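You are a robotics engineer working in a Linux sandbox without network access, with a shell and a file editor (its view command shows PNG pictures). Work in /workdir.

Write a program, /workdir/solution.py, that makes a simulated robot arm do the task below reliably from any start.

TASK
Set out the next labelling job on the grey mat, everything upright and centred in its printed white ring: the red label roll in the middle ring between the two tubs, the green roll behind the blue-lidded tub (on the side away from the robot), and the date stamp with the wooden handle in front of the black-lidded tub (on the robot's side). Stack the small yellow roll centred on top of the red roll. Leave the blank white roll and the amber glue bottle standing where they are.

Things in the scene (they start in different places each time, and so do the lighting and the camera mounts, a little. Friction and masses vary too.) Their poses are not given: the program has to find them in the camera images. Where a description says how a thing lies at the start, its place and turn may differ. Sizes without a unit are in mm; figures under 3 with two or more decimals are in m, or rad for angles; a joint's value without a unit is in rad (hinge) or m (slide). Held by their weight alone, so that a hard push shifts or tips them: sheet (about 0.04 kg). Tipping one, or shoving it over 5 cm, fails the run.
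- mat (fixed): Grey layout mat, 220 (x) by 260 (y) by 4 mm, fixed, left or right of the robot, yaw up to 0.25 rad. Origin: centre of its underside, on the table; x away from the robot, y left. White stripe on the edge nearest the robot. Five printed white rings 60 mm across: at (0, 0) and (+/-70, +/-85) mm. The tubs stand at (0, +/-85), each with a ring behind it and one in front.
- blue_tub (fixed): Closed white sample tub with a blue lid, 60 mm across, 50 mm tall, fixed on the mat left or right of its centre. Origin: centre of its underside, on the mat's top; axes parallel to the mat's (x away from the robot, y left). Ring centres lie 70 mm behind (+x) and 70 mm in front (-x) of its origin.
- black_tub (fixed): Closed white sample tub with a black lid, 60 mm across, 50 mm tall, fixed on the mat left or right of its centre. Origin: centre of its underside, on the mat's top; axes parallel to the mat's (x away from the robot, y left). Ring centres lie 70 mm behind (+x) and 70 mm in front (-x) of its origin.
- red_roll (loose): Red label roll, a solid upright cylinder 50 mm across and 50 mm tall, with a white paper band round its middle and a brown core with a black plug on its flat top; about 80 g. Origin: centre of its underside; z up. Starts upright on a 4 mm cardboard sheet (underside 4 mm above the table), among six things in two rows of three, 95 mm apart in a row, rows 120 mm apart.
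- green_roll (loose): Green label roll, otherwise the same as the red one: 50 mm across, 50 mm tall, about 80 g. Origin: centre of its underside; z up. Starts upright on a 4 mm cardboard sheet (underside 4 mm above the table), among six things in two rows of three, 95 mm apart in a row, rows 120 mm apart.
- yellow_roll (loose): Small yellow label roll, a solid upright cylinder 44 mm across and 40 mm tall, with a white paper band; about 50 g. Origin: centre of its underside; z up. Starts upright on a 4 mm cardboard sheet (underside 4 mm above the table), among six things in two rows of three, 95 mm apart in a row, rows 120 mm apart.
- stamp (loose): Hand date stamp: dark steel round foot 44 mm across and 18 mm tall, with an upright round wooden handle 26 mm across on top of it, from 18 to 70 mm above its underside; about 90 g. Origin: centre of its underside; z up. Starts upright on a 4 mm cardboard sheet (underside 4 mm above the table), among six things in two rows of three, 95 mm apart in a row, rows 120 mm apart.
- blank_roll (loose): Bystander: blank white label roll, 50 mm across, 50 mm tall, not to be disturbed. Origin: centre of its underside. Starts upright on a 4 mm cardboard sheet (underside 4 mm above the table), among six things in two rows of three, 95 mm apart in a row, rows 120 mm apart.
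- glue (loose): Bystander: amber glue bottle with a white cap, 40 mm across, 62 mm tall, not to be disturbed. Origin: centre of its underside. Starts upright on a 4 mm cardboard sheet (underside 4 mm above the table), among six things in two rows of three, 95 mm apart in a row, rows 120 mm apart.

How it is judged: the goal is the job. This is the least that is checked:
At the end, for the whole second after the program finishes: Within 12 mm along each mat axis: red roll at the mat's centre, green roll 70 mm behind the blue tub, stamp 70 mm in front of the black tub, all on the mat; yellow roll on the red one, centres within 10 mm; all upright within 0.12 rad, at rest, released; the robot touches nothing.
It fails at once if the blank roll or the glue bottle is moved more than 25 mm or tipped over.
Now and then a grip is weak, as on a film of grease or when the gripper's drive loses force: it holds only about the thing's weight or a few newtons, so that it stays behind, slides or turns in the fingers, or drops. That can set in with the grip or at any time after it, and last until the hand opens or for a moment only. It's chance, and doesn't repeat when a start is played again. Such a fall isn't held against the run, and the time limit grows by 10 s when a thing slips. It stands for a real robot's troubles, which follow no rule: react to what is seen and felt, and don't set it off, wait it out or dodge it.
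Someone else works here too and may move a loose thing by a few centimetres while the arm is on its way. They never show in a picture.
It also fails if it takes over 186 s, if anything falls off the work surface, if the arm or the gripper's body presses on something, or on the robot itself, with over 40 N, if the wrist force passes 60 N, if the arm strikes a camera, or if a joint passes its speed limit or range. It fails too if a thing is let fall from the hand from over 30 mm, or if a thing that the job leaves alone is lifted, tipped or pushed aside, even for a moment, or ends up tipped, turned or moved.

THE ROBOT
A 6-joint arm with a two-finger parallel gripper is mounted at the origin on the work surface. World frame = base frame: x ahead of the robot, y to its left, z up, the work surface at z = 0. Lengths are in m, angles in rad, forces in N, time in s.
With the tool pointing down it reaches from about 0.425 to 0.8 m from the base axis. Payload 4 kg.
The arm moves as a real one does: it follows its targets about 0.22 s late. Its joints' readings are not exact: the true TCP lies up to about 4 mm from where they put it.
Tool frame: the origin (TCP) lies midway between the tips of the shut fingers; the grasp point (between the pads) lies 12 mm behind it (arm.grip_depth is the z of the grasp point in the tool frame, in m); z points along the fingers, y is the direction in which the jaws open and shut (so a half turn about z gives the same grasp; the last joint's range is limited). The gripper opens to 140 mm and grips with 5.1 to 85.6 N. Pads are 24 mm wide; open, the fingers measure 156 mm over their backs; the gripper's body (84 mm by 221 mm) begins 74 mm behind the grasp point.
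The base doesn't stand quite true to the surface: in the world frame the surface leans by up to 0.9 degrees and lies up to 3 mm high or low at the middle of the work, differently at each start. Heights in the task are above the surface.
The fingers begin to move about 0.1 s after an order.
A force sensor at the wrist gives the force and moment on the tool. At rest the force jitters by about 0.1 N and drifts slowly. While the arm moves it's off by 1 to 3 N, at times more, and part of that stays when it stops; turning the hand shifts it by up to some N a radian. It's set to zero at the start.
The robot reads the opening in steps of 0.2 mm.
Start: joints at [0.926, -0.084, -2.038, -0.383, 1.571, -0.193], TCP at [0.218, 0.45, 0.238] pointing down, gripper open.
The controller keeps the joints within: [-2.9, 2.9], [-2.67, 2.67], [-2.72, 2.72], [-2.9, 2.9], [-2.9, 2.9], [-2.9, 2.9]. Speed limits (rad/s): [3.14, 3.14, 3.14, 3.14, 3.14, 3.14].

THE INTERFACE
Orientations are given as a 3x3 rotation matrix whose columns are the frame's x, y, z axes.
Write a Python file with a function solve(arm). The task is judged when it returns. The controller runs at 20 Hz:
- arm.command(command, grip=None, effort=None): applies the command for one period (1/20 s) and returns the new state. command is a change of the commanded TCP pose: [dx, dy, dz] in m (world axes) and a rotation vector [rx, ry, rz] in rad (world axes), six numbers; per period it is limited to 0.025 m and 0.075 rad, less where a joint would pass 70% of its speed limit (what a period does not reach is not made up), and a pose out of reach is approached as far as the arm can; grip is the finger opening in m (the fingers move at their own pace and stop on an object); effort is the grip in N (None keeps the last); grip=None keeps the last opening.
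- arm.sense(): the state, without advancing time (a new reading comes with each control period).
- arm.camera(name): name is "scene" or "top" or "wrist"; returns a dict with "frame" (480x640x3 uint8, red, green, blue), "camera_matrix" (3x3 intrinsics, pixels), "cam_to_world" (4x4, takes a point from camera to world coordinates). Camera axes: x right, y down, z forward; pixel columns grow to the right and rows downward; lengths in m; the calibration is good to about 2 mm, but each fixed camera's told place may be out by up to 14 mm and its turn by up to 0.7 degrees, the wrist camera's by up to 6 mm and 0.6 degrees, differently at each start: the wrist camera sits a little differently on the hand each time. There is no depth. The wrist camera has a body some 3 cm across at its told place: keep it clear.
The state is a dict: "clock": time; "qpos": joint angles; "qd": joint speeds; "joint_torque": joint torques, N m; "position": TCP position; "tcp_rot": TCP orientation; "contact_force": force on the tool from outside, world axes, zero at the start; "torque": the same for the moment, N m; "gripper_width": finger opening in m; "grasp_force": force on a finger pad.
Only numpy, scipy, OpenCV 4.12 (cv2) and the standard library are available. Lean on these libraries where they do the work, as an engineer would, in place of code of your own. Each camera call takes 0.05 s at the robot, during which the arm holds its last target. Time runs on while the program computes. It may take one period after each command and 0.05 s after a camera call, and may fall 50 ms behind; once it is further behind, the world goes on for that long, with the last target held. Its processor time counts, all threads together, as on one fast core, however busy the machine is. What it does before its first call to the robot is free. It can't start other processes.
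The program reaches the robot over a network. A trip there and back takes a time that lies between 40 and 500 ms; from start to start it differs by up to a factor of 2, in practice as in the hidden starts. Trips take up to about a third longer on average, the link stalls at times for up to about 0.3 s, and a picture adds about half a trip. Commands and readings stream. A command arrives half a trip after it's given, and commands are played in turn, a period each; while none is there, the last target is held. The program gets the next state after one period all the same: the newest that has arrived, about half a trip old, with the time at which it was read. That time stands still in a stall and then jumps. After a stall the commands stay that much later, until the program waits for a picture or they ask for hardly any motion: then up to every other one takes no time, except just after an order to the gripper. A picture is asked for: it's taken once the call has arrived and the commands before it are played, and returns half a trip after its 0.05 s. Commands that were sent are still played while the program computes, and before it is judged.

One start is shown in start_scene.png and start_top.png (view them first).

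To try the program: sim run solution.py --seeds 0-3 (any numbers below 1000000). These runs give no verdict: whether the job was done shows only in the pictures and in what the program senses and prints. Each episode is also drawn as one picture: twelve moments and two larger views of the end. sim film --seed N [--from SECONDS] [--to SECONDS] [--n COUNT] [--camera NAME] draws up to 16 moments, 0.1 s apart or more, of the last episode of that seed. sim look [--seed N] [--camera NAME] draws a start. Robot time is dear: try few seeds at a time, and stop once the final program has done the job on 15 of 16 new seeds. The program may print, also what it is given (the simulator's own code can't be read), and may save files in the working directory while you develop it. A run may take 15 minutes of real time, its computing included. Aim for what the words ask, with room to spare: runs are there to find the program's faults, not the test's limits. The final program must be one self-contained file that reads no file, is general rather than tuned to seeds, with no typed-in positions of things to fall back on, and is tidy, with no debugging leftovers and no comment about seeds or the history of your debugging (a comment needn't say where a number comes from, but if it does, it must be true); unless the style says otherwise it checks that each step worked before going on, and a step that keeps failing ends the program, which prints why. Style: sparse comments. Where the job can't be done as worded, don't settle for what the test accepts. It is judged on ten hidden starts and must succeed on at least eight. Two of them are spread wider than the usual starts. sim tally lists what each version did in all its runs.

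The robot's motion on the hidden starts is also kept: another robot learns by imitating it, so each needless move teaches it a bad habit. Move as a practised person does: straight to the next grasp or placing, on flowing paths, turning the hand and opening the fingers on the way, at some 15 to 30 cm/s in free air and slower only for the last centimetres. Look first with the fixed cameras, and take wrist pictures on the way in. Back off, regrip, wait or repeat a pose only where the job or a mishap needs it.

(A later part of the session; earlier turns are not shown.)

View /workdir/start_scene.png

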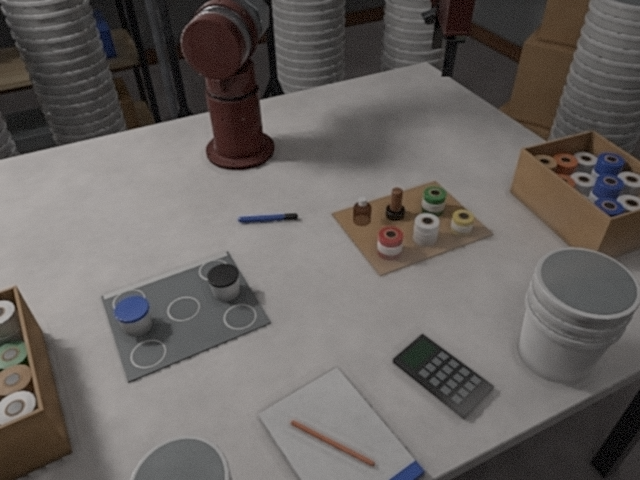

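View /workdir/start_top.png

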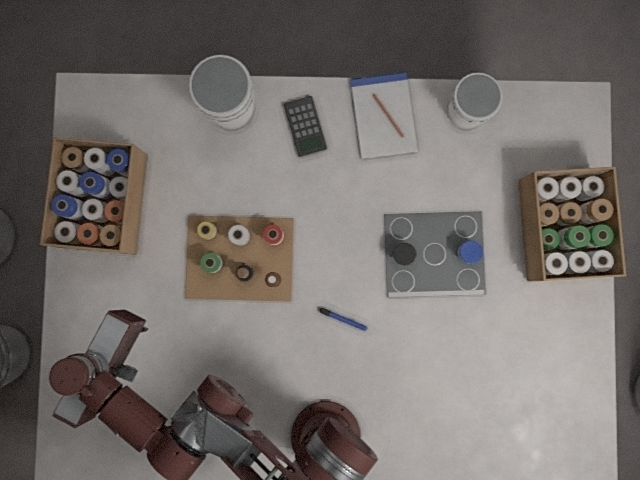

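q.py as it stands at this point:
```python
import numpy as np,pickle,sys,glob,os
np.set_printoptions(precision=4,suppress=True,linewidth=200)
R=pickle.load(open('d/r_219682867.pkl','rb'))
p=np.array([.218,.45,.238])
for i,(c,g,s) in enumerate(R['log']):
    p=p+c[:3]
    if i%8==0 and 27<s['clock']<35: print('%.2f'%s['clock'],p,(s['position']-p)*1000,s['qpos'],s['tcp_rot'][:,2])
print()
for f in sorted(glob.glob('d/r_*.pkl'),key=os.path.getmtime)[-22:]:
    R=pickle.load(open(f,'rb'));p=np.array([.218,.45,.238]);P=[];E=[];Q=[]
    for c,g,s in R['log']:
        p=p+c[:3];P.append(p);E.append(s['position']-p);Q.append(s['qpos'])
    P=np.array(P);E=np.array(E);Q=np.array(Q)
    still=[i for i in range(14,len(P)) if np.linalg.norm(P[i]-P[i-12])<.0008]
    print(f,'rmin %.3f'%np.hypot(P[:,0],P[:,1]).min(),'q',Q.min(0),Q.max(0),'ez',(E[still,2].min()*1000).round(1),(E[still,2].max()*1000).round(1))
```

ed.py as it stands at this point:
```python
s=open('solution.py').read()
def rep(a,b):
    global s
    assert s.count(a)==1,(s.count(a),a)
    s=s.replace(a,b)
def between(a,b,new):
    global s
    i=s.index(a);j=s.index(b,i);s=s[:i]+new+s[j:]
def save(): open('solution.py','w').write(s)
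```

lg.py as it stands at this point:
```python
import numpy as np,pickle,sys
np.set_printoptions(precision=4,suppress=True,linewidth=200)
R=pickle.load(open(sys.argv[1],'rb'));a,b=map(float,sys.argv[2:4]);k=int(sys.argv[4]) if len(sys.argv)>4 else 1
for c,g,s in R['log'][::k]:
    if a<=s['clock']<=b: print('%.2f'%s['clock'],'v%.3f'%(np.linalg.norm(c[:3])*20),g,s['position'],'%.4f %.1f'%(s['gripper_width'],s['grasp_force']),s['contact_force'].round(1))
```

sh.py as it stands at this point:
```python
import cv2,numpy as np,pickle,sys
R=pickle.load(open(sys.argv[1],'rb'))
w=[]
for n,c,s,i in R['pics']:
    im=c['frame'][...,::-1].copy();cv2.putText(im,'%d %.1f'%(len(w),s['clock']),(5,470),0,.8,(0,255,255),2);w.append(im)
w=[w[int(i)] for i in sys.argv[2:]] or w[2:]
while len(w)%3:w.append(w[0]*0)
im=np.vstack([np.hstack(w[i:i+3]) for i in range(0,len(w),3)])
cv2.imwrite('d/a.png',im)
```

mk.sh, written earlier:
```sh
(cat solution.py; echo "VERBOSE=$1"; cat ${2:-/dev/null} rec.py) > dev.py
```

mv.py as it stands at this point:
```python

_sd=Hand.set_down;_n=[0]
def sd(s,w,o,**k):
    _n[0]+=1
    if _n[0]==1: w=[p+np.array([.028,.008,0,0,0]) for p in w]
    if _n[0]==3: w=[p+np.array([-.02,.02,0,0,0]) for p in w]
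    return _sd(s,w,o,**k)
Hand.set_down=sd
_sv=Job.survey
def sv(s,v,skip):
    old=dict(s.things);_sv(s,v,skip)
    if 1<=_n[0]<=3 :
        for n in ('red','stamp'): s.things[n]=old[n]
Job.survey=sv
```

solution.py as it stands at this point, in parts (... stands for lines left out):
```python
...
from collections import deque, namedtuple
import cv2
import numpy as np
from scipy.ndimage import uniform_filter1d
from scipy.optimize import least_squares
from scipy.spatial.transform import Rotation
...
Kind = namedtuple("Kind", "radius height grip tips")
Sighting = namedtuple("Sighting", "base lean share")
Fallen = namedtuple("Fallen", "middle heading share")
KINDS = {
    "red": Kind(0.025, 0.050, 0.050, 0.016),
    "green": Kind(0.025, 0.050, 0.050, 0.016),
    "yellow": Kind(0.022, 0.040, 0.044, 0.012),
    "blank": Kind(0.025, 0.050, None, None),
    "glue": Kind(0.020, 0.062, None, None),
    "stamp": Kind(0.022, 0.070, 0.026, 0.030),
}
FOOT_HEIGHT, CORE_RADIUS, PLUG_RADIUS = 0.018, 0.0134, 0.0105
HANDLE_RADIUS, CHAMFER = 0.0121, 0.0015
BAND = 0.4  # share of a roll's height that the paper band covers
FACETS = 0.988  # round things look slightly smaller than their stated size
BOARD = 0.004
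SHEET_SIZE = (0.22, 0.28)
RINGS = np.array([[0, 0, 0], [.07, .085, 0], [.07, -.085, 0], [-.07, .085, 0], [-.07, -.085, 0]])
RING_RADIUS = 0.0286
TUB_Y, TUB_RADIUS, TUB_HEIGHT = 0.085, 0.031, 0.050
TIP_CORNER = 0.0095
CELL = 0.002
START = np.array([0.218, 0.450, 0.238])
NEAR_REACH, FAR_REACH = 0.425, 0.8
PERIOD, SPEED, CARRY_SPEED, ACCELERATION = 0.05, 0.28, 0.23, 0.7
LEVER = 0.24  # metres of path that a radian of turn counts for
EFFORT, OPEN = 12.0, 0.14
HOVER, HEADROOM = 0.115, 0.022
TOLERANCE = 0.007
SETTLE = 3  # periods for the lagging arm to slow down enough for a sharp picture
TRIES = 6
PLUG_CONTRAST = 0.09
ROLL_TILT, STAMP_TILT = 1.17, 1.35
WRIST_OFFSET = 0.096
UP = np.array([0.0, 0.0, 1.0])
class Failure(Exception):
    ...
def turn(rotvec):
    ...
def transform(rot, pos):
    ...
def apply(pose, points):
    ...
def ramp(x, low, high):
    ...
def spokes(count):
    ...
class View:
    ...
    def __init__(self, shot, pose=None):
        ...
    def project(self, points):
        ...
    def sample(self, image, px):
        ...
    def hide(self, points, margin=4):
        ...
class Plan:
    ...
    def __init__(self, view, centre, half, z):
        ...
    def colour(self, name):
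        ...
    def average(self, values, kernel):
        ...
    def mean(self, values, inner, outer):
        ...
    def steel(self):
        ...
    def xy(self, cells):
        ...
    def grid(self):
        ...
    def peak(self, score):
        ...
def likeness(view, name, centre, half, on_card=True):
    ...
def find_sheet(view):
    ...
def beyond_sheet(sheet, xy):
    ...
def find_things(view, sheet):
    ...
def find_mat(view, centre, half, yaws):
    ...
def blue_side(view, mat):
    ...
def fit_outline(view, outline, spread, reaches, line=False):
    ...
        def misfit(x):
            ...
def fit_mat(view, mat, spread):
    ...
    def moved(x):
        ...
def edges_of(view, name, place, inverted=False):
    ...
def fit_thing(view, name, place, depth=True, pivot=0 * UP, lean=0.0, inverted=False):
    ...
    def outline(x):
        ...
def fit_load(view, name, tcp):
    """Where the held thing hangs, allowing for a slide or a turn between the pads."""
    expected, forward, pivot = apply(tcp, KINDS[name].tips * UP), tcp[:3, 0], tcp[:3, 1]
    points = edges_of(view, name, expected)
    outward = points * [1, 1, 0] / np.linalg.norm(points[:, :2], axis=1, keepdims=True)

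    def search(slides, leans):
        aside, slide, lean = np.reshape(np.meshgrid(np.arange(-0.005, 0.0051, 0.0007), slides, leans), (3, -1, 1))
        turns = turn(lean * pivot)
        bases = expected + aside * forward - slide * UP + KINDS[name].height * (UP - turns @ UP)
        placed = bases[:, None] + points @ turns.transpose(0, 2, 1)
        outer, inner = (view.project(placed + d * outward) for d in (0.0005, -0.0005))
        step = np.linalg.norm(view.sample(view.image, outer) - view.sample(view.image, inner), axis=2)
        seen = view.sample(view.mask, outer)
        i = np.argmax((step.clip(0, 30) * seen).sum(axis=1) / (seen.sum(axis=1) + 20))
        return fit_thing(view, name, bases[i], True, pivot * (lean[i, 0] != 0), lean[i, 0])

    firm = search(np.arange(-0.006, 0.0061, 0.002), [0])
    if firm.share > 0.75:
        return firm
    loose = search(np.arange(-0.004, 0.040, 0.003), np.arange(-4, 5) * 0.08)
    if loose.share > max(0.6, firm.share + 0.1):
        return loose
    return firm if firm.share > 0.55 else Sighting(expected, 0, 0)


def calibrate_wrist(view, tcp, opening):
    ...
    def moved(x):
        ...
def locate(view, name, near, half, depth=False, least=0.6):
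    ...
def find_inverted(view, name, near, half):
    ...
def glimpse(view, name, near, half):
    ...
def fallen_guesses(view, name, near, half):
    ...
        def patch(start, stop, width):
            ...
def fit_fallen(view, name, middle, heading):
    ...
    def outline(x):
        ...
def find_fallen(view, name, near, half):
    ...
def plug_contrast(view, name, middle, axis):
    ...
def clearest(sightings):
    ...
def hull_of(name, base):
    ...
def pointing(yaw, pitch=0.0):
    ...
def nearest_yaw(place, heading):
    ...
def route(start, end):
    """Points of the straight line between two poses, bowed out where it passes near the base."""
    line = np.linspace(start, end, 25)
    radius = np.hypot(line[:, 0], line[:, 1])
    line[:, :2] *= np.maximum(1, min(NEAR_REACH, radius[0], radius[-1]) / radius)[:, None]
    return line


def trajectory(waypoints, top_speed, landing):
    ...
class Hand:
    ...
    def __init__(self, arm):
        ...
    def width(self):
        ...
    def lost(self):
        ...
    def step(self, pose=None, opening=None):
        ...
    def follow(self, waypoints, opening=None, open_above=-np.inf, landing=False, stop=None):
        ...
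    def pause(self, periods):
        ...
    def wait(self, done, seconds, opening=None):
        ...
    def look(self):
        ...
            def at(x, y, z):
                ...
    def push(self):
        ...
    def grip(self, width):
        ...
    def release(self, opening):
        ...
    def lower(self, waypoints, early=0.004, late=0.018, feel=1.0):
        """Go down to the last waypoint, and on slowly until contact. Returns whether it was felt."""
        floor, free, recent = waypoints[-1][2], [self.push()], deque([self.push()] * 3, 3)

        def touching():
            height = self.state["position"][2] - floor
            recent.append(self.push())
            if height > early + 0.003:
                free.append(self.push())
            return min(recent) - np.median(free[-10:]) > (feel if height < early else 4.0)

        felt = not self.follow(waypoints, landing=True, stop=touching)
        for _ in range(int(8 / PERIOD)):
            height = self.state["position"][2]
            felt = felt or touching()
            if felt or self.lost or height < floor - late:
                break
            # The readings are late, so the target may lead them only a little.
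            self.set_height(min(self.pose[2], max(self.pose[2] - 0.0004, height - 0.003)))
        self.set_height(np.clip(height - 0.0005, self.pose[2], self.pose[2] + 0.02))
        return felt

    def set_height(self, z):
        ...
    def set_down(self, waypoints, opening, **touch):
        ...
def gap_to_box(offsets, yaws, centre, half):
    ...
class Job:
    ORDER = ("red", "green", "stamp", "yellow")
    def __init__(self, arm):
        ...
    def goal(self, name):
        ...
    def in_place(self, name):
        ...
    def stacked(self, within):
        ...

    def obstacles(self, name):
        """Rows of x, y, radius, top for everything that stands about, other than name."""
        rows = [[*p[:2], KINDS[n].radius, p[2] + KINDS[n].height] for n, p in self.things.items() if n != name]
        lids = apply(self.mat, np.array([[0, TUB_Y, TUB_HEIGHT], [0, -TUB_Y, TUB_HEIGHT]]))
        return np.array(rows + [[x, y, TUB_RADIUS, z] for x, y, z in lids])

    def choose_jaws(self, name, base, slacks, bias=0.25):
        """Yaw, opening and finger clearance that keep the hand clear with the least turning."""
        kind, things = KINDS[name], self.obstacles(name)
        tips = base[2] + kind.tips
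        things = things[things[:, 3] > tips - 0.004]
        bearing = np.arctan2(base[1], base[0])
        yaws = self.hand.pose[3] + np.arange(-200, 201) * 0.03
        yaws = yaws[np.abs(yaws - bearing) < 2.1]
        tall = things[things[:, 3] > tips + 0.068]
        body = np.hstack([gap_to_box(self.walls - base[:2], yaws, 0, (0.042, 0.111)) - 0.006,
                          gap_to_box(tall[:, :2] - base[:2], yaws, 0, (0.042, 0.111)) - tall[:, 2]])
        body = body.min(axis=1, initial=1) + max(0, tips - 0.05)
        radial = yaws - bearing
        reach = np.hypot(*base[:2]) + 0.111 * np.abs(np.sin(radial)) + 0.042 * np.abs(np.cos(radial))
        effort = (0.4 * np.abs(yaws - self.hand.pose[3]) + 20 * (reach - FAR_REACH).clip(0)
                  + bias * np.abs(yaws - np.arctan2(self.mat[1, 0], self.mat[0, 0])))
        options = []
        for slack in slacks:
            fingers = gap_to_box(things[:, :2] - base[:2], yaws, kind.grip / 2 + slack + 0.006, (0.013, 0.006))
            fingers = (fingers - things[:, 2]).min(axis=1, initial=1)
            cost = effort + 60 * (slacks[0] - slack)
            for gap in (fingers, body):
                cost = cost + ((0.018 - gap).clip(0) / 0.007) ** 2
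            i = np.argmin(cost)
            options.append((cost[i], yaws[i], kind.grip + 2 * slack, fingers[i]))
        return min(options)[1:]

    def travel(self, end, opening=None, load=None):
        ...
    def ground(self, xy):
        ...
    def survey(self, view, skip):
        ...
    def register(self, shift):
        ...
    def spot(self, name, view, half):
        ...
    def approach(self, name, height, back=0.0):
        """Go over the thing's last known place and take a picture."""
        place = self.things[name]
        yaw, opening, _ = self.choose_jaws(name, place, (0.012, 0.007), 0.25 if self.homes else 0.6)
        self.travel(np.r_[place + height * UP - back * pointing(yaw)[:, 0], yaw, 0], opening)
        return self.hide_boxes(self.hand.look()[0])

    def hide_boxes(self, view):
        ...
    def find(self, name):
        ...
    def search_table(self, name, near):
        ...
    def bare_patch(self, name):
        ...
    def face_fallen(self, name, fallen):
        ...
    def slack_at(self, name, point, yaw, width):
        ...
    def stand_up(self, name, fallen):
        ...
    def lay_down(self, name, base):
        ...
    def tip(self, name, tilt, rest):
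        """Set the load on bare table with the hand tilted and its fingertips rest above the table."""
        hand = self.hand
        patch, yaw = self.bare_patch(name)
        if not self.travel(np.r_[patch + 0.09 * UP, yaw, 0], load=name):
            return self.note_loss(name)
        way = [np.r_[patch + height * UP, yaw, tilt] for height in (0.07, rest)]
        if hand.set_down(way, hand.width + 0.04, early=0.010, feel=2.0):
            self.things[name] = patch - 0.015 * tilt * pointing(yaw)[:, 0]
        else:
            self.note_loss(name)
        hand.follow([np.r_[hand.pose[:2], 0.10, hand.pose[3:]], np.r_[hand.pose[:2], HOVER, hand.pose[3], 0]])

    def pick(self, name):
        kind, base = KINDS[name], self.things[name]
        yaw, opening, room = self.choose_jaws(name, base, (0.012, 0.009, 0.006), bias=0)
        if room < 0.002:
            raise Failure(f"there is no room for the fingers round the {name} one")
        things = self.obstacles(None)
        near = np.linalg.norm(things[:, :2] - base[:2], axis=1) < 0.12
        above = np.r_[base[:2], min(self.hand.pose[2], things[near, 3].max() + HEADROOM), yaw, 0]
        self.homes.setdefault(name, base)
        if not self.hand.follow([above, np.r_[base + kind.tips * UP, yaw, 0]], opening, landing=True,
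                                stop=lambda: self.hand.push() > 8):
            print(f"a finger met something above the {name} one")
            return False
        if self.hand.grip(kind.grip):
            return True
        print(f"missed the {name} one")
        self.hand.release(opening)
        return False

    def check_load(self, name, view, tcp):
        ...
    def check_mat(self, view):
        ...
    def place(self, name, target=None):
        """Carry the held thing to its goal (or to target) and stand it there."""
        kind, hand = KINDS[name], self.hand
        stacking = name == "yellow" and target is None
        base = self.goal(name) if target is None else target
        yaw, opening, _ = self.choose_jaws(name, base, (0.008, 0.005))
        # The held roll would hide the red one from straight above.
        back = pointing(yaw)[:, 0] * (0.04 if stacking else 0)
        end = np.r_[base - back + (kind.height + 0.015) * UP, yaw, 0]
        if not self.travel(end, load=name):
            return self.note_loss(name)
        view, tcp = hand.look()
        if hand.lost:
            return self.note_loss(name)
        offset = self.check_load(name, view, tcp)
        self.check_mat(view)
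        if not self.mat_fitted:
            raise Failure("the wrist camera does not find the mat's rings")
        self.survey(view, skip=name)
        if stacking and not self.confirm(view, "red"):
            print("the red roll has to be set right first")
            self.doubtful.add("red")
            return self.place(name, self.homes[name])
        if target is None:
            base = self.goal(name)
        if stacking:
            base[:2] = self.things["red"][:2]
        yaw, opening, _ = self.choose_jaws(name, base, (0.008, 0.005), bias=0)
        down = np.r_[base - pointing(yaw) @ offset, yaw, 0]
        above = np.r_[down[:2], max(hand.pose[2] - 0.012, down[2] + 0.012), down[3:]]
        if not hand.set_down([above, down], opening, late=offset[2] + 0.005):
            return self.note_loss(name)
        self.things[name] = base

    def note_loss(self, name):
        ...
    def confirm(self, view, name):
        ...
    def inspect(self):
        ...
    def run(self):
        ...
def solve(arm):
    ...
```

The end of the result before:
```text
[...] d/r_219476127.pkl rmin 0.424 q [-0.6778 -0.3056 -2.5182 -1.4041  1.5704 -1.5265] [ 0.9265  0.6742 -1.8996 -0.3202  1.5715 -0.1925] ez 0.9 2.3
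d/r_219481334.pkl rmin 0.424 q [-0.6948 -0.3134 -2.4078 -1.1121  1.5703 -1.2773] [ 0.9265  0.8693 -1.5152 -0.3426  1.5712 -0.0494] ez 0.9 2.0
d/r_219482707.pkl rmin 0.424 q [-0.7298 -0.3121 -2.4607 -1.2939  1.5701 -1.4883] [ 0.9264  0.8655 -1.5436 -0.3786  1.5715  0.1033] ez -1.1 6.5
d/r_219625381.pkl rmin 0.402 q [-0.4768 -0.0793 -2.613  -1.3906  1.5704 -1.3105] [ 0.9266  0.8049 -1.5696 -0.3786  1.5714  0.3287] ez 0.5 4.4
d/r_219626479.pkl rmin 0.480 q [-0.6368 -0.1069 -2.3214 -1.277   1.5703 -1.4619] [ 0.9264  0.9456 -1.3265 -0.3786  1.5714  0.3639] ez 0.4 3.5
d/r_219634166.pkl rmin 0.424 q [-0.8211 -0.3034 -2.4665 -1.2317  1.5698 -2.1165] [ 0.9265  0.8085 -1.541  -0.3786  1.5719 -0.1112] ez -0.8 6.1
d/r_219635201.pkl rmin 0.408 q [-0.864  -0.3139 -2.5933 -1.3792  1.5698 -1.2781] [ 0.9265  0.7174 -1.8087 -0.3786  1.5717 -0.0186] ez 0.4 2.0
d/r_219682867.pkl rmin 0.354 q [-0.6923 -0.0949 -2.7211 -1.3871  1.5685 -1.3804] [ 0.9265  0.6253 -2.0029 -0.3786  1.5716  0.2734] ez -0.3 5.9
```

```bash
cd /workdir && cat > q.py <<'EOF'
import numpy as np,pickle,sys,glob,os
np.set_printoptions(precision=4,suppress=True,linewidth=200)
A=[];B=[]
for f in sorted(glob.glob('d/r_*.pkl'),key=os.path.getmtime)[-24:]:
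    for c,g,s in pickle.load(open(f,'rb'))['log'][::5]:
        q=s['qpos'];p=s['position']
        a,b=q[1],q[1]-q[2];c_=b+q[3]
        rho=p[0]*np.cos(q[0])+p[1]*np.sin(q[0]);s5=np.sin(q[4])
        A+=[[np.sin(a),np.sin(b),np.sin(c_),np.cos(c_)*s5,0],[np.cos(a),np.cos(b),np.cos(c_),-np.sin(c_)*s5,1]];B+=[rho,p[2]]
A=np.array(A);B=np.array(B);x=np.linalg.lstsq(A,B,rcond=None)[0];print(x,np.abs(A@x-B).max())
a1,a2,d5,L,h=x
for q3 in(2.72,2.62,2.57):
  d=np.sqrt(a1**2+a2**2+2*a1*a2*np.cos(q3))
  for z in(.015,.035,.085,.12,.24):
    print(q3,z,[round(float(np.hypot(np.sqrt(max(0,d*d-(z-h+L*np.cos(t)+d5*np.sin(t))**2))+d5*np.cos(t)-L*np.sin(t),.096)),3) for t in(0,.05,.1,.15,.2,.3)])
EOF
python3 q.py
```

```text
[0.3155 0.3128 0.2271 0.2605 0.3015] 6.106226635438361e-16
2.72 0.015 [0.369, 0.358, 0.345, 0.331, 0.316, 0.285]
2.72 0.035 [0.371, 0.358, 0.344, 0.329, 0.313, 0.279]
2.72 0.085 [0.364, 0.347, 0.328, 0.309, 0.289, 0.246]
2.72 0.12 [0.346, 0.324, 0.301, 0.275, 0.247, 0.17]
2.72 0.24 [0.247, 0.234, 0.222, 0.209, 0.196, 0.17]
2.62 0.015 [0.399, 0.387, 0.374, 0.361, 0.346, 0.314]
2.62 0.035 [0.401, 0.388, 0.374, 0.359, 0.343, 0.31]
2.62 0.085 [0.395, 0.379, 0.361, 0.343, 0.324, 0.285]
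2.62 0.12 [0.381, 0.362, 0.341, 0.319, 0.297, 0.25]
2.62 0.24 [0.247, 0.234, 0.222, 0.209, 0.196, 0.17]
2.57 0.015 [0.414, 0.402, 0.389, 0.375, 0.36, 0.329]
2.57 0.035 [0.415, 0.402, 0.388, 0.374, 0.358, 0.325]
2.57 0.085 [0.41, 0.394, 0.377, 0.359, 0.341, 0.302]
2.57 0.12 [0.397, 0.379, 0.359, 0.338, 0.317, 0.273]
2.57 0.24 [0.247, 0.234, 0.222, 0.209, 0.196, 0.17]
```

```bash
cd /workdir && cat > e.py <<'EOF'
from ed import *
rep('NEAR_REACH, FAR_REACH = 0.425, 0.8\n','''NEAR_REACH, FAR_REACH = 0.39, 0.8
TOOL_LENGTH = 0.27  # near reach gained per radian that the fingers point towards the base
''')
rep('''    line[:, :2] *= np.maximum(1, min(NEAR_REACH, radius[0], radius[-1]) / radius)[:, None]
''','''    rise = np.linspace(0, 0.5 * np.linalg.norm(end[:2] - start[:2]), len(line))
    least = np.minimum(radius[0] + rise, radius[-1] + rise[::-1]).clip(max=NEAR_REACH)
    line[:, :2] *= np.maximum(1, least / radius)[:, None]
''')
rep('apply(tcp, KINDS[name].tips * UP), tcp[:3, 0]','tcp[:3, 3] - KINDS[name].tips * UP, tcp[:3, 0]')
rep('for _ in range(int(8 / PERIOD)):','for i in range(int(8 / PERIOD)):')
rep('''            self.set_height(min(self.pose[2], max(self.pose[2] - 0.0004, height - 0.003)))
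''','''            lead = 0.003 if i * PERIOD < 1 else 0.008
            self.set_height(min(self.pose[2], max(self.pose[2] - 0.0004, height - lead)))
''')
rep('''    def choose_jaws(''','''    def pitch_for(self, name):
        """Lean of the hand, kept from grasp to release, that brings a place near the base within reach."""
        nearest = min(np.hypot(*place[:2]) for place in (self.things[name], self.goal(name)))
        return np.clip((nearest - NEAR_REACH) / TOOL_LENGTH, -0.35, 0)

    def choose_jaws(''')
rep('''        reach = np.hypot(*base[:2]) + 0.111 * np.abs(np.sin(radial)) + 0.042 * np.abs(np.cos(radial))
        effort = (0.4 * np.abs(yaws - self.hand.pose[3]) + 20 * (reach - FAR_REACH).clip(0)
                  + bias * np.abs(yaws - np.arctan2(self.mat[1, 0], self.mat[0, 0])))
''','''        wrist = np.hypot(*base[:2]) - TOOL_LENGTH * self.pitch_for(name) * np.cos(radial)
        reach = wrist + 0.111 * np.abs(np.sin(radial)) + 0.042 * np.abs(np.cos(radial))
        effort = (0.4 * np.abs(yaws - self.hand.pose[3])
                  + bias * np.abs(yaws - np.arctan2(self.mat[1, 0], self.mat[0, 0]))
                  + 20 * (reach - FAR_REACH).clip(0) + 300 * (NEAR_REACH - 0.01 - wrist).clip(0))
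''')
rep('back * pointing(yaw)[:, 0], yaw, 0], opening)','back * pointing(yaw)[:, 0], yaw, self.pitch_for(name)], opening)')
rep('''        hand = self.hand
        patch, yaw = self.bare_patch(name)
        if not self.travel(np.r_[patch + 0.09 * UP, yaw, 0], load=name):''','''        hand, pitch = self.hand, self.hand.pose[4]
        patch, yaw = self.bare_patch(name)
        if not self.travel(np.r_[patch + 0.09 * UP, yaw, pitch], load=name):''')
rep('height * UP, yaw, tilt] for','height * UP, yaw, pitch + tilt] for')
rep('kind, base = KINDS[name], self.things[name]\n','kind, base, pitch = KINDS[name], self.things[name], self.pitch_for(name)\n')
rep('+ HEADROOM), yaw, 0]','+ HEADROOM), yaw, pitch]')
rep('kind.tips * UP, yaw, 0]], opening','kind.tips * UP, yaw, pitch]], opening')
rep('''        kind, hand = KINDS[name], self.hand
        stacking''','''        kind, hand, pitch = KINDS[name], self.hand, self.hand.pose[4]
        stacking''')
rep('0.015) * UP, yaw, 0]','0.015) * UP, yaw, pitch]')
rep('pointing(yaw) @ offset, yaw, 0]','pointing(yaw, pitch) @ offset, yaw, pitch]')
save()
EOF
python3 e.py; awk 'length>120{print FILENAME": "FNR}' solution.py; sed -i 's/\[-.02,.02,0,0,0\]/[-.005,-.025,0,0,0]/' mv.py; echo "NEAR_REACH=.44" >> mv.py; sh mk.sh 0 mv.py; sim run dev.py --seeds 118
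```

```text
seed 118: ran (83.03 s, 1.43 s of it while the program computed)
  peaks (forces smoothed over 0.04 s; joint_speed as a share of its limit): {'wrist_N': 21.23, 'joint_speed': 0.35}
  printed:
    3.5 register [-0.0016 -0.0009 -0.003 ]
    3.5 spot red True {}
    8.6 check_load ('red', array([0.0015, 0.0001, 0.0152]))
    10.9 lower (True, 'dz 0.1', array([-2.5264,  1.0371,  9.5095]))
    14.8 spot green True {}
    20.4 check_load ('green', array([ 0.0012, -0.    ,  0.0146]))
    22.7 lower (True, 'dz -0.5', array([-0.3318, -0.0664,  1.37  ]))
    26.9 spot stamp True {}
    31.9 check_load ('stamp', array([ 0.0078, -0.0001,  0.0245]))
    33.7 lower (True, 'dz 2.1', array([-1.8187,  0.6961,  9.1304]))
    37.5 spot yellow True {}
    43.1 check_load ('yellow', array([ 0.0008, -0.    ,  0.0112]))
    the red roll has to be set right first
    46.7 check_load ('yellow', array([ 0.001 , -0.    ,  0.0111]))
    48.2 lower (True, 'dz 1.4', array([-0.1615, -0.5778,  1.37  ]))
    52.1 spot red True {}
    55.4 check_load ('red', array([0.0008, 0.0001, 0.016 ]))
    57.6 lower (True, 'dz -0.3', array([-1.8146,  1.118 ,  7.2164]))
    61.5 spot yellow True {}
    66.9 check_load ('yellow', array([0.0008, 0.0001, 0.0107]))
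    69.1 lower (True, 'dz 0.4', array([-1.1961,  0.5089,  4.5912]))
    71.5 inspect ({'stamp'}, {'red': array([ 1.7, -1.4, -0. ]), 'green': array([-0.4, -0.8,  0. ]), 'stamp': array([ -4. , -26.5,  -0. ]), 'yellow': array([ 3.1, -1.9, -0. ])})
    73.5 spot stamp True {}
    76.8 check_load ('stamp', array([ 0.007 , -0.0001,  0.0311]))
    79.0 lower (True, 'dz -0.7', array([-2.0082,  0.4657,  8.3019]))
    81.6 inspect (set(), {'red': array([ 1.7, -1.4, -0. ]), 'green': array([-0.4, -0.5,  0. ]), 'stamp': array([ 3. , -1.4, -0. ]), 'yellow': array([ 3.2, -1.6, -0. ])})
    the job is set out
    d/r_219826204.pkl
seed 118 drawn, picture: /workdir/pics/film_39_118.png
1 run
```

View /workdir/pics/film_39_118.png

```bash
cd /workdir && python3 lg.py d/r_219826204.pkl 32 34.8 2; python3 - <<'EOF'
import pickle
R=pickle.load(open('d/r_219826204.pkl','rb'))
print([(i,p[0],round(p[2]['clock'],1)) for i,p in enumerate(R['pics'])])
EOF
python3 sh.py d/r_219826204.pkl 6 7 9 17
```

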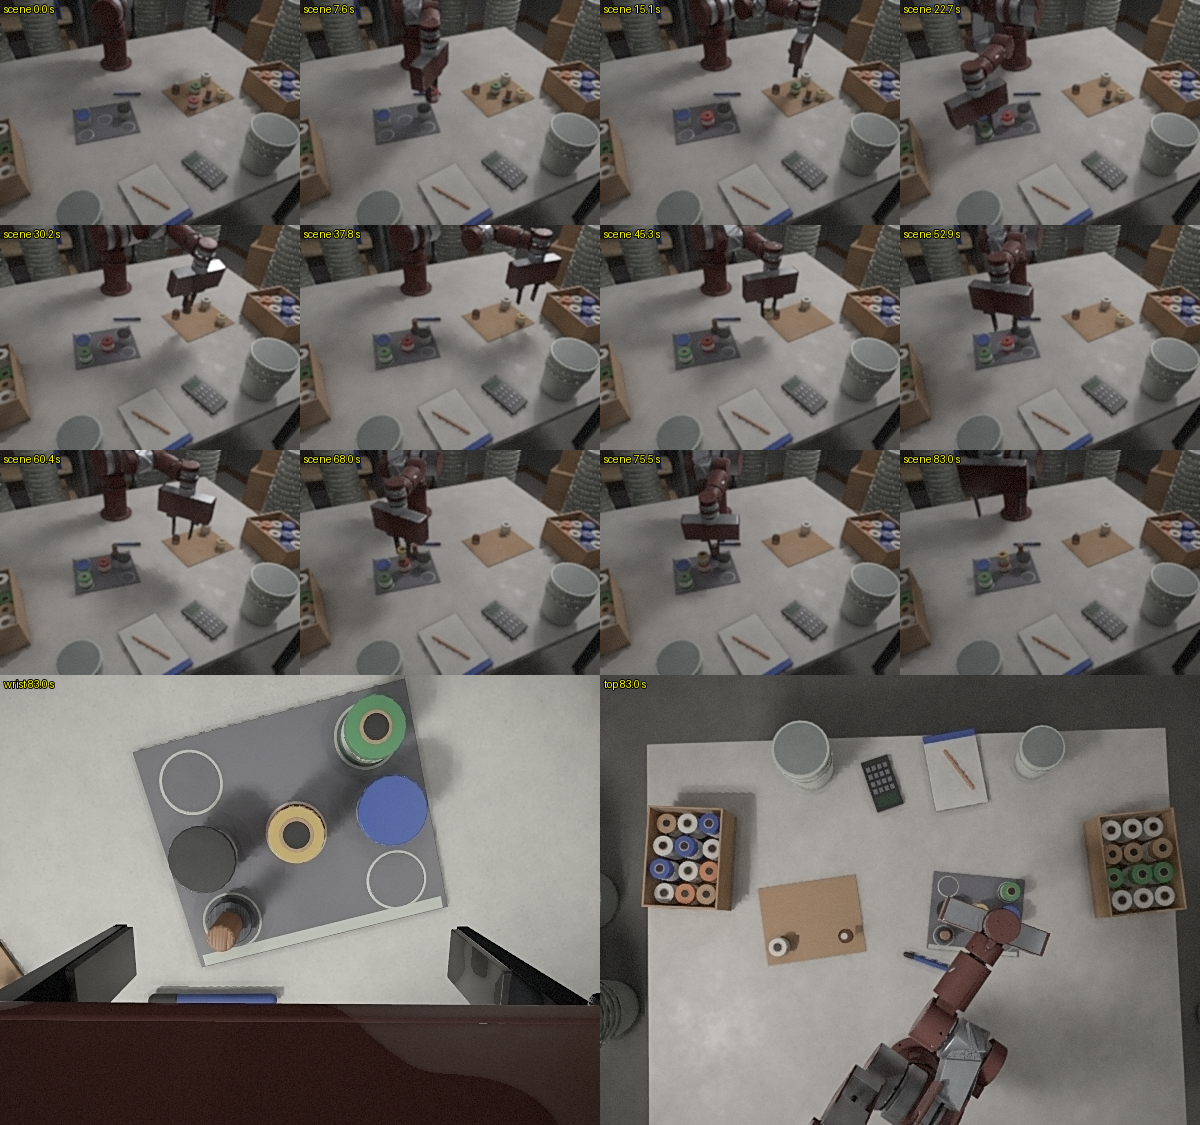

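```text
32.02 v0.018 None [ 0.3686 -0.0905  0.0876] 0.0257 12.0 [ 0.3 -0.2 -1.1]
32.12 v0.083 None [ 0.3684 -0.0906  0.0872] 0.0257 12.0 [ 0.2 -0.3 -1.1]
32.23 v0.148 None [ 0.3681 -0.0907  0.087 ] 0.0257 12.0 [ 0.3 -0.3 -0.9]
32.31 v0.137 None [ 0.368  -0.0908  0.0868] 0.0257 12.0 [ 0.2 -0.2 -1. ]
32.41 v0.102 None [ 0.3679 -0.0918  0.0864] 0.0257 12.0 [ 0.3 -0.1 -0.7]
32.52 v0.076 None [ 0.3667 -0.0966  0.0838] 0.0257 12.0 [-0.2 -0.2 -0.3]
32.62 v0.057 None [ 0.3648 -0.1034  0.0778] 0.0257 12.0 [ 0.7 -0.4 -0.2]
32.68 v0.043 None [ 0.3635 -0.1072  0.0724] 0.0257 12.0 [ 0.2 -0.1 -0.7]
32.68 v0.032 None [ 0.3635 -0.1072  0.0724] 0.0257 12.0 [ 0.2 -0.1 -0.7]
32.89 v0.014 None [ 0.3604 -0.1142  0.0518] 0.0257 12.0 [ 1.4 -0.1 -1.3]
33.02 v0.000 None [ 0.3593 -0.115   0.0435] 0.0257 12.0 [ 0.4 -0.7 -0.7]
33.12 v0.000 None [ 0.3599 -0.1155  0.0417] 0.0257 12.0 [ 0.6 -0.4 -0.5]
33.17 v0.000 None [ 0.3604 -0.1157  0.041 ] 0.0257 12.0 [ 0.5  0.1 -0.6]
33.26 v0.000 None [ 0.3605 -0.1158  0.0384] 0.0257 12.0 [-0.1 -0.  -0.9]
33.42 v0.000 None [ 0.3597 -0.1154  0.0319] 0.0257 12.0 [ 0.1 -0.1 -1. ]
33.52 v0.000 None [ 0.3595 -0.1153  0.0294] 0.0257 12.0 [ 0.1 -0.7 -0.6]
33.62 v0.008 None [ 0.3605 -0.1159  0.0291] 0.0257 12.0 [-1.5  0.7  7.7]
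33.69 v0.050 None [ 0.3609 -0.1162  0.0291] 0.0257 12.0 [-1.8  0.7  9.1]
33.74 v0.000 0.041999999999999996 [ 0.3611 -0.1163  0.029 ] 0.0257 12.0 [-1.9  1.  10. ]
33.87 v0.000 0.041999999999999996 [ 0.3613 -0.1164  0.029 ] 0.0257 12.1 [-2.6  0.9 11.2]
34.02 v0.000 0.041999999999999996 [ 0.3618 -0.1167  0.029 ] 0.0257 12.1 [-3.1  1.2 14.8]
34.12 v0.000 0.041999999999999996 [ 0.3617 -0.1166  0.0291] 0.0257 12.0 [ 0.5 -0.5  7.2]
34.23 v0.018 None [ 0.3594 -0.1152  0.028 ] 0.0383 0.0 [-0.5  0.3 -0.4]
34.32 v0.084 None [ 0.3597 -0.1155  0.0287] 0.0415 0.0 [-0.  -0.8  0.9]
34.39 v0.152 None [ 0.3595 -0.1154  0.0287] 0.0418 0.0 [ 0.2 -0.7  0. ]
34.52 v0.191 None [ 0.3595 -0.1154  0.0289] 0.0420 0.0 [ 0.4 -0.8  0.1]
34.62 v0.141 0.068 [ 0.3592 -0.1153  0.0291] 0.0420 0.0 [ 0.7 -0.7 -0.5]
34.72 v0.142 0.068 [ 0.3584 -0.1149  0.0314] 0.0420 0.0 [ 0.9 -0.5 -1.1]
[(0, 'wrist', 0.3), (1, 'top', 0.7), (2, 'wrist', 3.4), (3, 'wrist', 8.6), (4, 'wrist', 14.7), (5, 'wrist', 20.4), (6, 'wrist', 26.8), (7, 'wrist', 31.9), (8, 'wrist', 37.5), (9, 'wrist', 43.1), (10, 'wrist', 46.7), (11, 'wrist', 52.1), (12, 'wrist', 55.4), (13, 'wrist', 61.5), (14, 'wrist', 66.9), (15, 'wrist', 71.5), (16, 'wrist', 73.4), (17, 'wrist', 76.8), (18, 'wrist', 81.5)]
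```

```bash
cd /workdir && python3 -m pyflakes solution.py; sim run solution.py --seeds 200-203
```

```text
seed 200: ran (52.97 s, 0.97 s of it while the program computed)
  peaks (forces smoothed over 0.04 s; joint_speed as a share of its limit): {'wrist_N': 23.82, 'joint_speed': 0.24}
  printed:
    the job is set out
seed 201: ran (51.12 s, 0.82 s of it while the program computed)
  peaks (forces smoothed over 0.04 s; joint_speed as a share of its limit): {'wrist_N': 20.37, 'joint_speed': 0.24}
  printed:
    the job is set out
seed 202: ran (48.86 s, 0.93 s of it while the program computed)
  peaks (forces smoothed over 0.04 s; joint_speed as a share of its limit): {'wrist_N': 14.24, 'joint_speed': 0.23}
  printed:
    the job is set out
seed 203: ran (51.15 s, 0.78 s of it while the program computed)
  peaks (forces smoothed over 0.04 s; joint_speed as a share of its limit): {'wrist_N': 11.61, 'joint_speed': 0.23}
  printed:
    the job is set out
seed 200 drawn, picture: /workdir/pics/film_43_200.png
seed 201 drawn, picture: /workdir/pics/film_43_201.png
seed 202 drawn, picture: /workdir/pics/film_43_202.png
seed 203 drawn, picture: /workdir/pics/film_43_203.png
4 run
```

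```bash
cd /workdir && sim run solution.py --seeds 204-207; cat > ends.py <<'EOF'
import cv2,glob,sys,numpy as np,os
ims=[]
for s in range(int(sys.argv[1]),int(sys.argv[2])+1):
    im=cv2.imread(max(glob.glob(f'pics/film_*_{s}.png'),key=os.path.getmtime))
    t=np.hstack([im[675:1025,60:540],im[775:1025+100,700:1120]]).copy();cv2.putText(t,str(s),(5,25),0,.8,(0,0,255),2);ims.append(t)
cv2.imwrite('d/a.png',np.vstack([np.hstack(ims[i:i+2]) for i in range(0,len(ims),2)]))
EOF
python3 ends.py 200 207
```

View /workdir/d/a.png

```text
seed 204: ran (53.14 s, 0.92 s of it while the program computed)
  peaks (forces smoothed over 0.04 s; joint_speed as a share of its limit): {'wrist_N': 23.04, 'joint_speed': 0.34}
  printed:
    the job is set out
seed 205: ran (54.19 s, 0.88 s of it while the program computed)
  peaks (forces smoothed over 0.04 s; joint_speed as a share of its limit): {'wrist_N': 21.5, 'joint_speed': 0.26}
  printed:
    the yellow one slipped from the fingers
    the job is set out
seed 206: ran (46.53 s, 0.87 s of it while the program computed)
  peaks (forces smoothed over 0.04 s; joint_speed as a share of its limit): {'wrist_N': 11.16, 'joint_speed': 0.24}
  printed:
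    the job is set out
seed 207: ran (55.73 s, 0.97 s of it while the program computed)
  peaks (forces smoothed over 0.04 s; joint_speed as a share of its limit): {'wrist_N': 17.8, 'joint_speed': 0.3}
  printed:
    the job is set out
seed 204 drawn, picture: /workdir/pics/film_47_204.png
seed 205 drawn, picture: /workdir/pics/film_47_205.png
seed 206 drawn, picture: /workdir/pics/film_47_206.png
seed 207 drawn, picture: /workdir/pics/film_47_207.png
4 run
```

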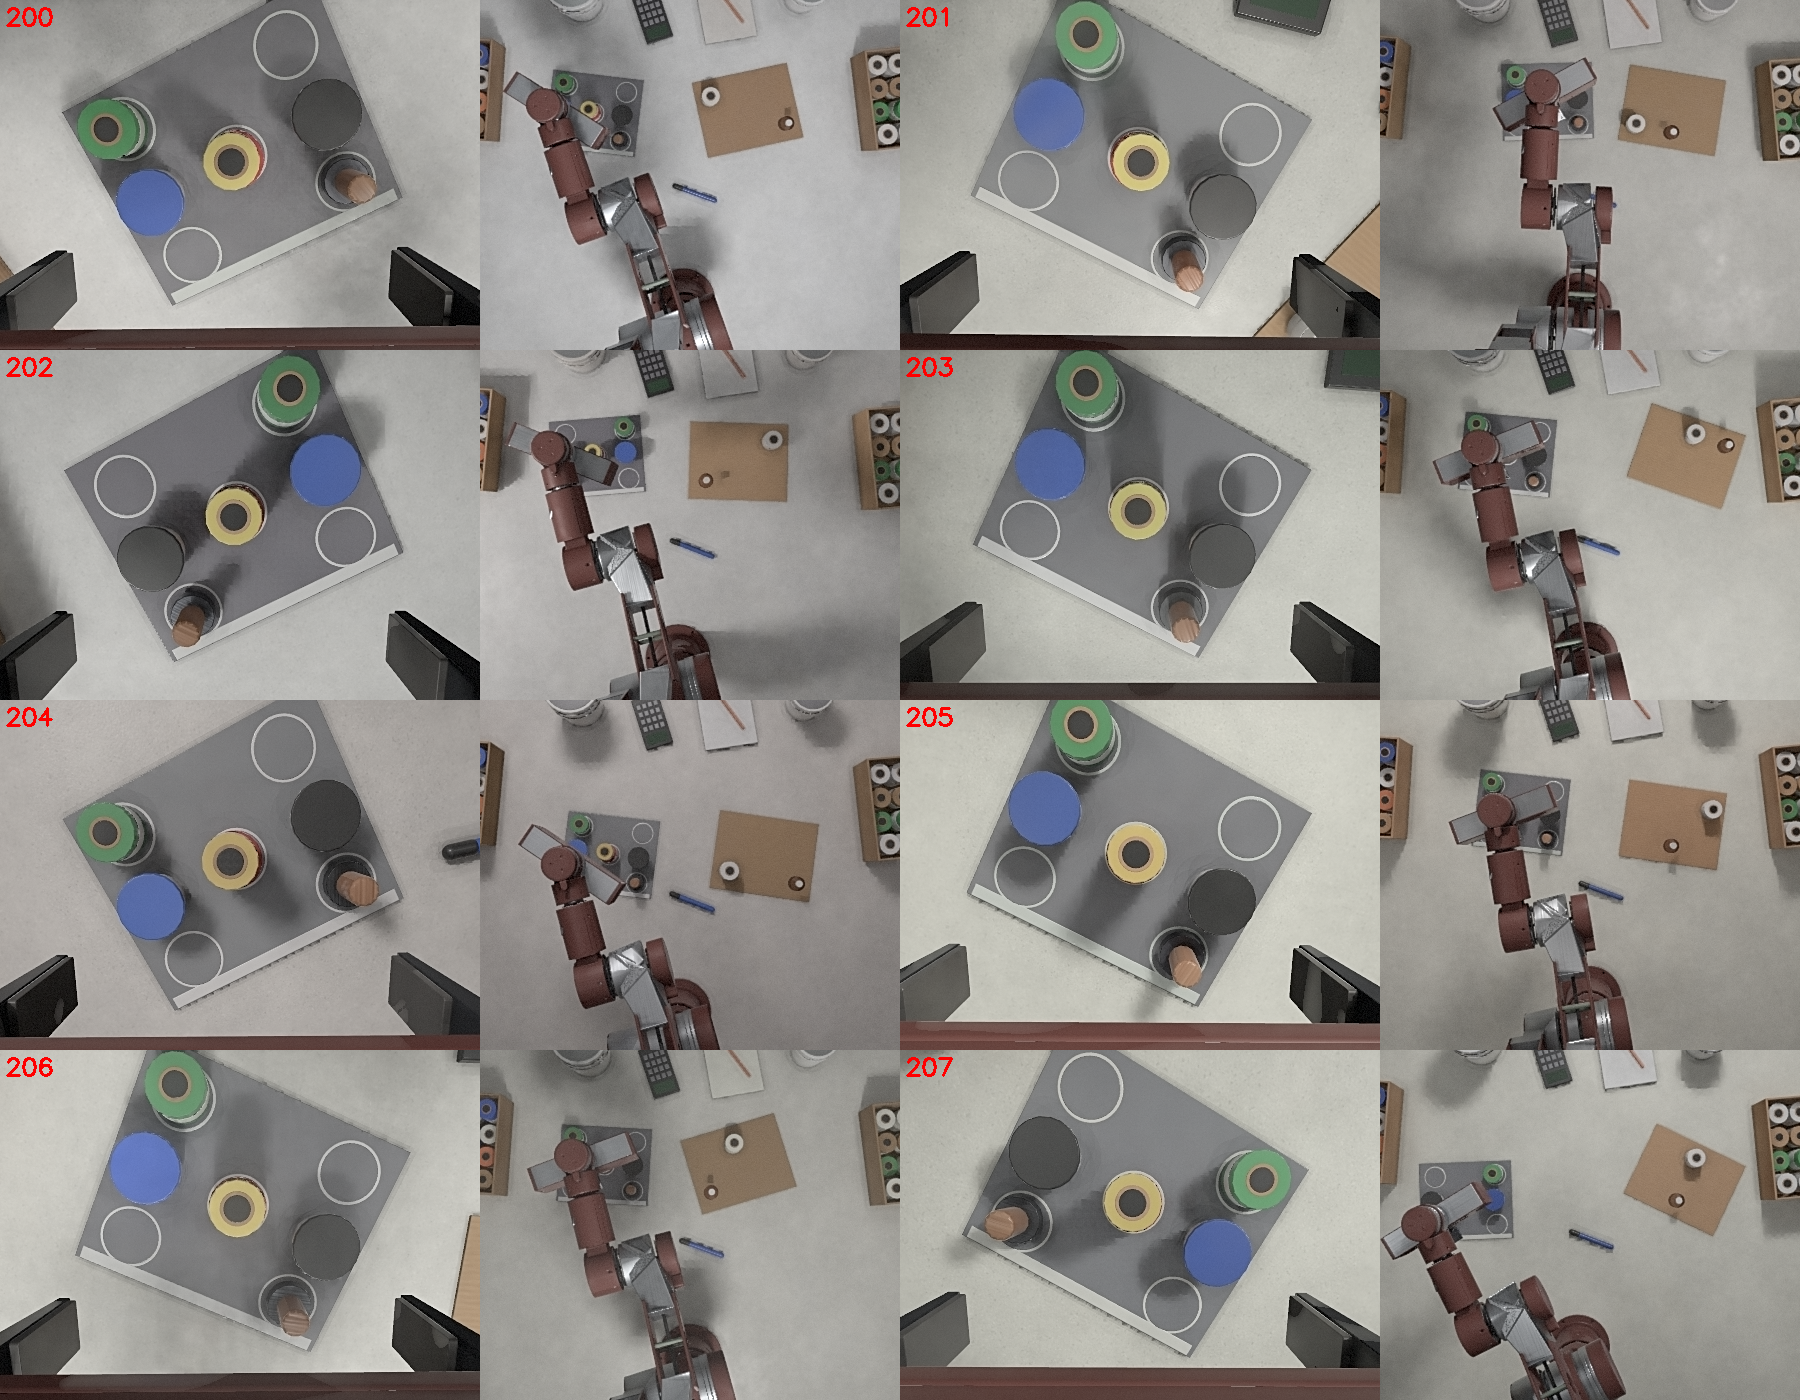

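```bash
cd /workdir && sim run solution.py --seeds 208-211; sim run solution.py --seeds 212-215; python3 ends.py 208 215; sim tally | tail -5
```

View /workdir/d/a.png

```text
seed 208: ran (54.73 s, 0.97 s of it while the program computed)
  peaks (forces smoothed over 0.04 s; joint_speed as a share of its limit): {'wrist_N': 11.66, 'joint_speed': 0.24}
  printed:
    the green one slipped from the fingers
    the job is set out
seed 209: ran (47.15 s, 0.86 s of it while the program computed)
  peaks (forces smoothed over 0.04 s; joint_speed as a share of its limit): {'wrist_N': 20.52, 'joint_speed': 0.32}
  printed:
    the job is set out
seed 210: ran (50.76 s, 1.01 s of it while the program computed)
  peaks (forces smoothed over 0.04 s; joint_speed as a share of its limit): {'wrist_N': 25.16, 'joint_speed': 0.28}
  printed:
    the job is set out
seed 211: ran (49.9 s, 0.96 s of it while the program computed)
  peaks (forces smoothed over 0.04 s; joint_speed as a share of its limit): {'wrist_N': 12.78, 'joint_speed': 0.23}
  printed:
    the job is set out
seed 208 drawn, picture: /workdir/pics/film_51_208.png
seed 209 drawn, picture: /workdir/pics/film_51_209.png
seed 210 drawn, picture: /workdir/pics/film_51_210.png
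seed 211 drawn, picture: /workdir/pics/film_51_211.png
4 run
seed 212: ran (43.68 s, 0.86 s of it while the program computed)
  peaks (forces smoothed over 0.04 s; joint_speed as a share of its limit): {'wrist_N': 15.56, 'joint_speed': 0.25}
  printed:
    the job is set out
seed 213: ran (46.47 s, 0.86 s of it while the program computed)
  peaks (forces smoothed over 0.04 s; joint_speed as a share of its limit): {'wrist_N': 15.08, 'joint_speed': 0.32}
  printed:
    the job is set out
seed 214: ran (48.67 s, 0.92 s of it while the program computed)
  peaks (forces smoothed over 0.04 s; joint_speed as a share of its limit): {'wrist_N': 19.26, 'joint_speed': 0.28}
  printed:
    the job is set out
seed 215: ran (46.43 s, 0.9 s of it while the program computed)
  peaks (forces smoothed over 0.04 s; joint_speed as a share of its limit): {'wrist_N': 18.52, 'joint_speed': 0.32}
  printed:
    the job is set out
seed 212 drawn, picture: /workdir/pics/film_55_212.png
seed 213 drawn, picture: /workdir/pics/film_55_213.png
seed 214 drawn, picture: /workdir/pics/film_55_214.png
seed 215 drawn, picture: /workdir/pics/film_55_215.png
4 run
version 10, dev.py: 7 runs, on seeds 100,108-113; peak wrist force 14 N, highest fall 0 mm, largest shift of a thing to be left alone 0 mm
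version 11, dev.py: 4 runs, on seeds 114-117; peak wrist force 18 N, highest fall 0 mm, largest shift of a thing to be left alone 0 mm
version 12, dev.py: 1 runs, on seeds 118; peak wrist force 11 N, highest fall 0 mm, largest shift of a thing to be left alone 0 mm
version 13, dev.py: 1 runs, on seeds 118; peak wrist force 21 N, highest fall 0 mm, largest shift of a thing to be left alone 0 mm
version 14, solution.py as it stands: 16 runs, on seeds 200-215; peak wrist force 25 N, highest fall 0 mm, largest shift of a thing to be left alone 0 mm
```

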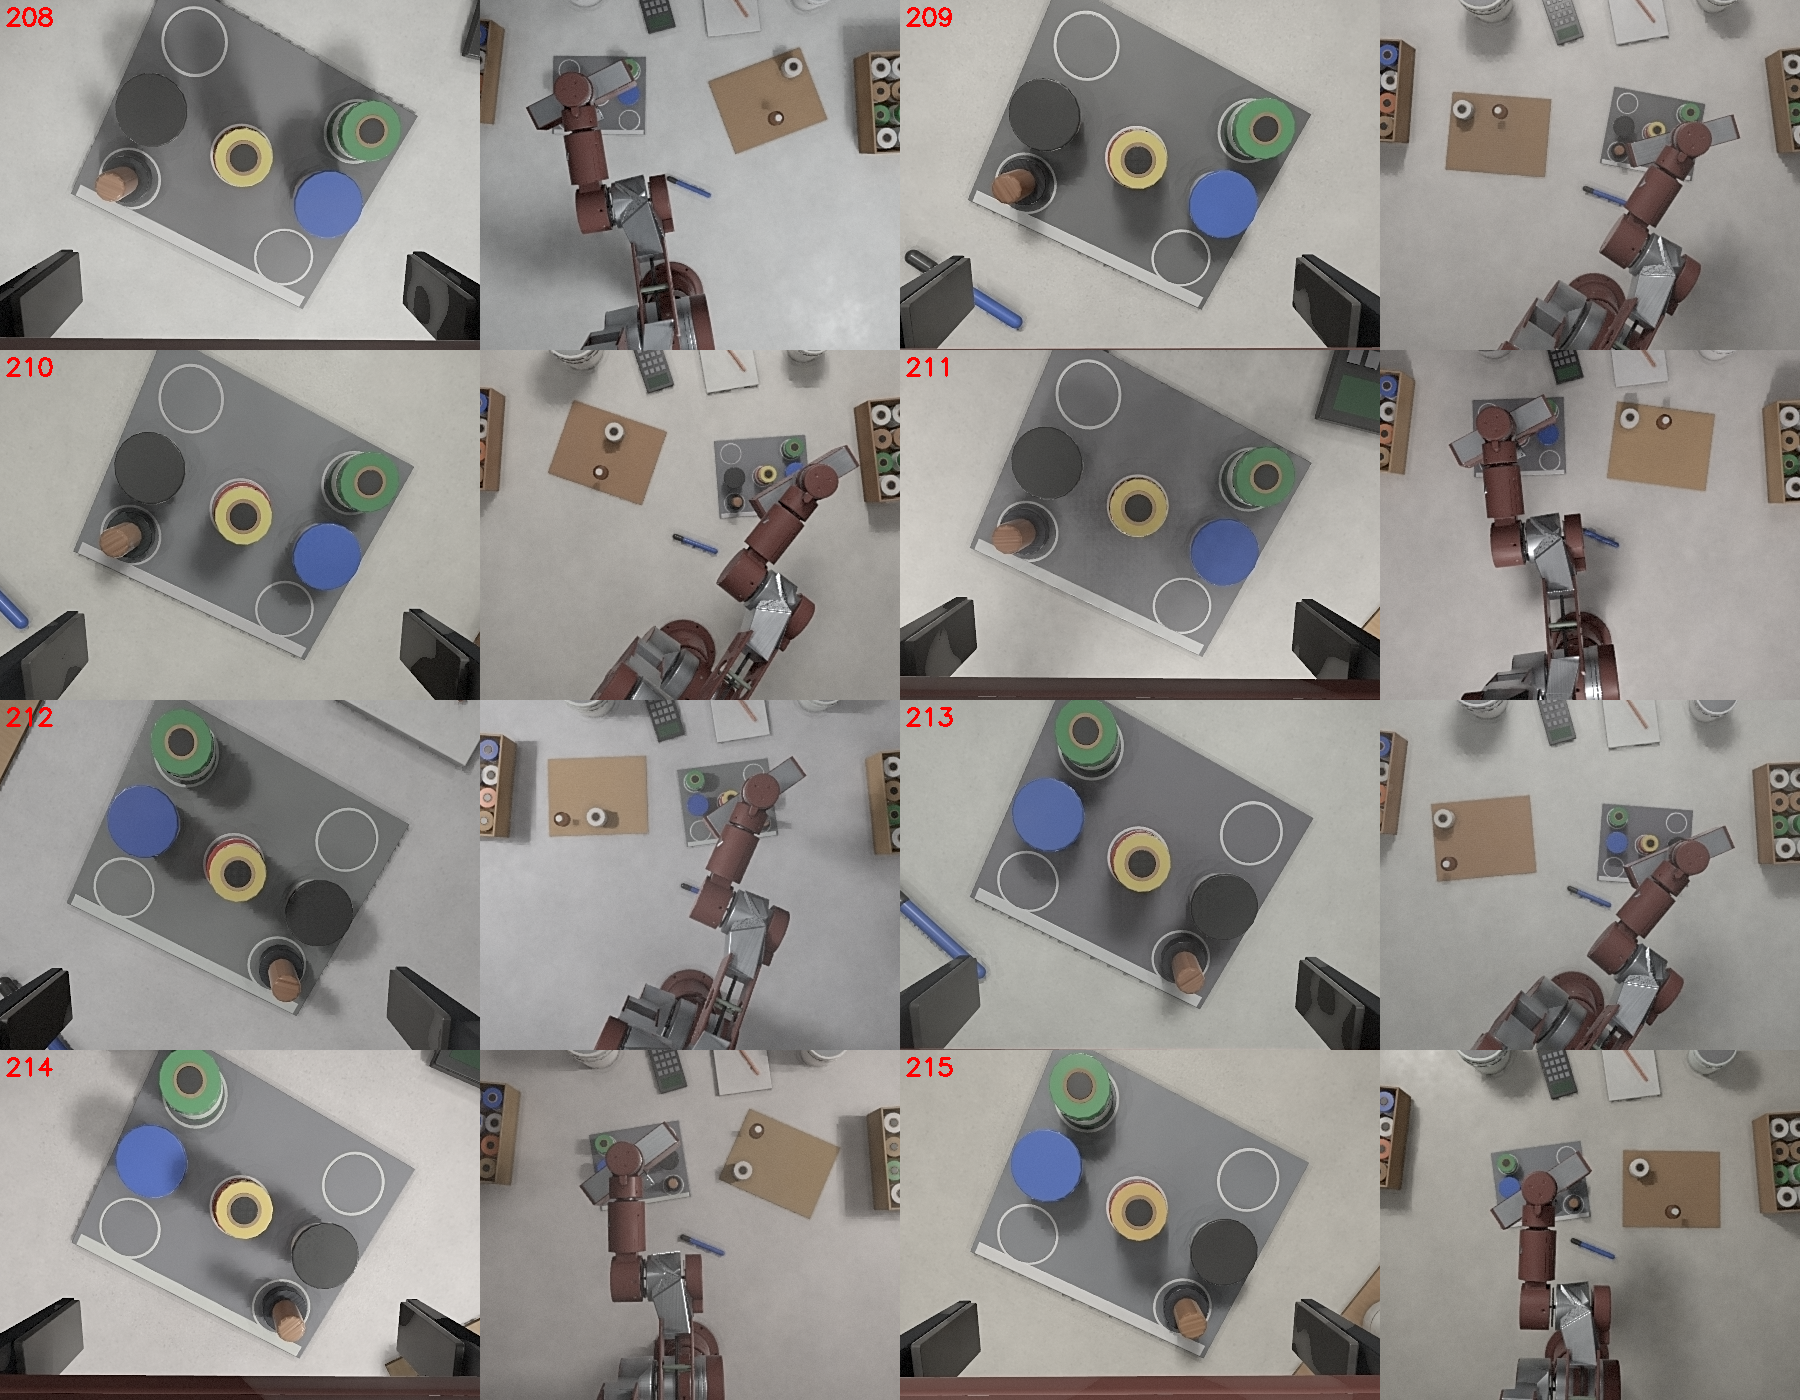

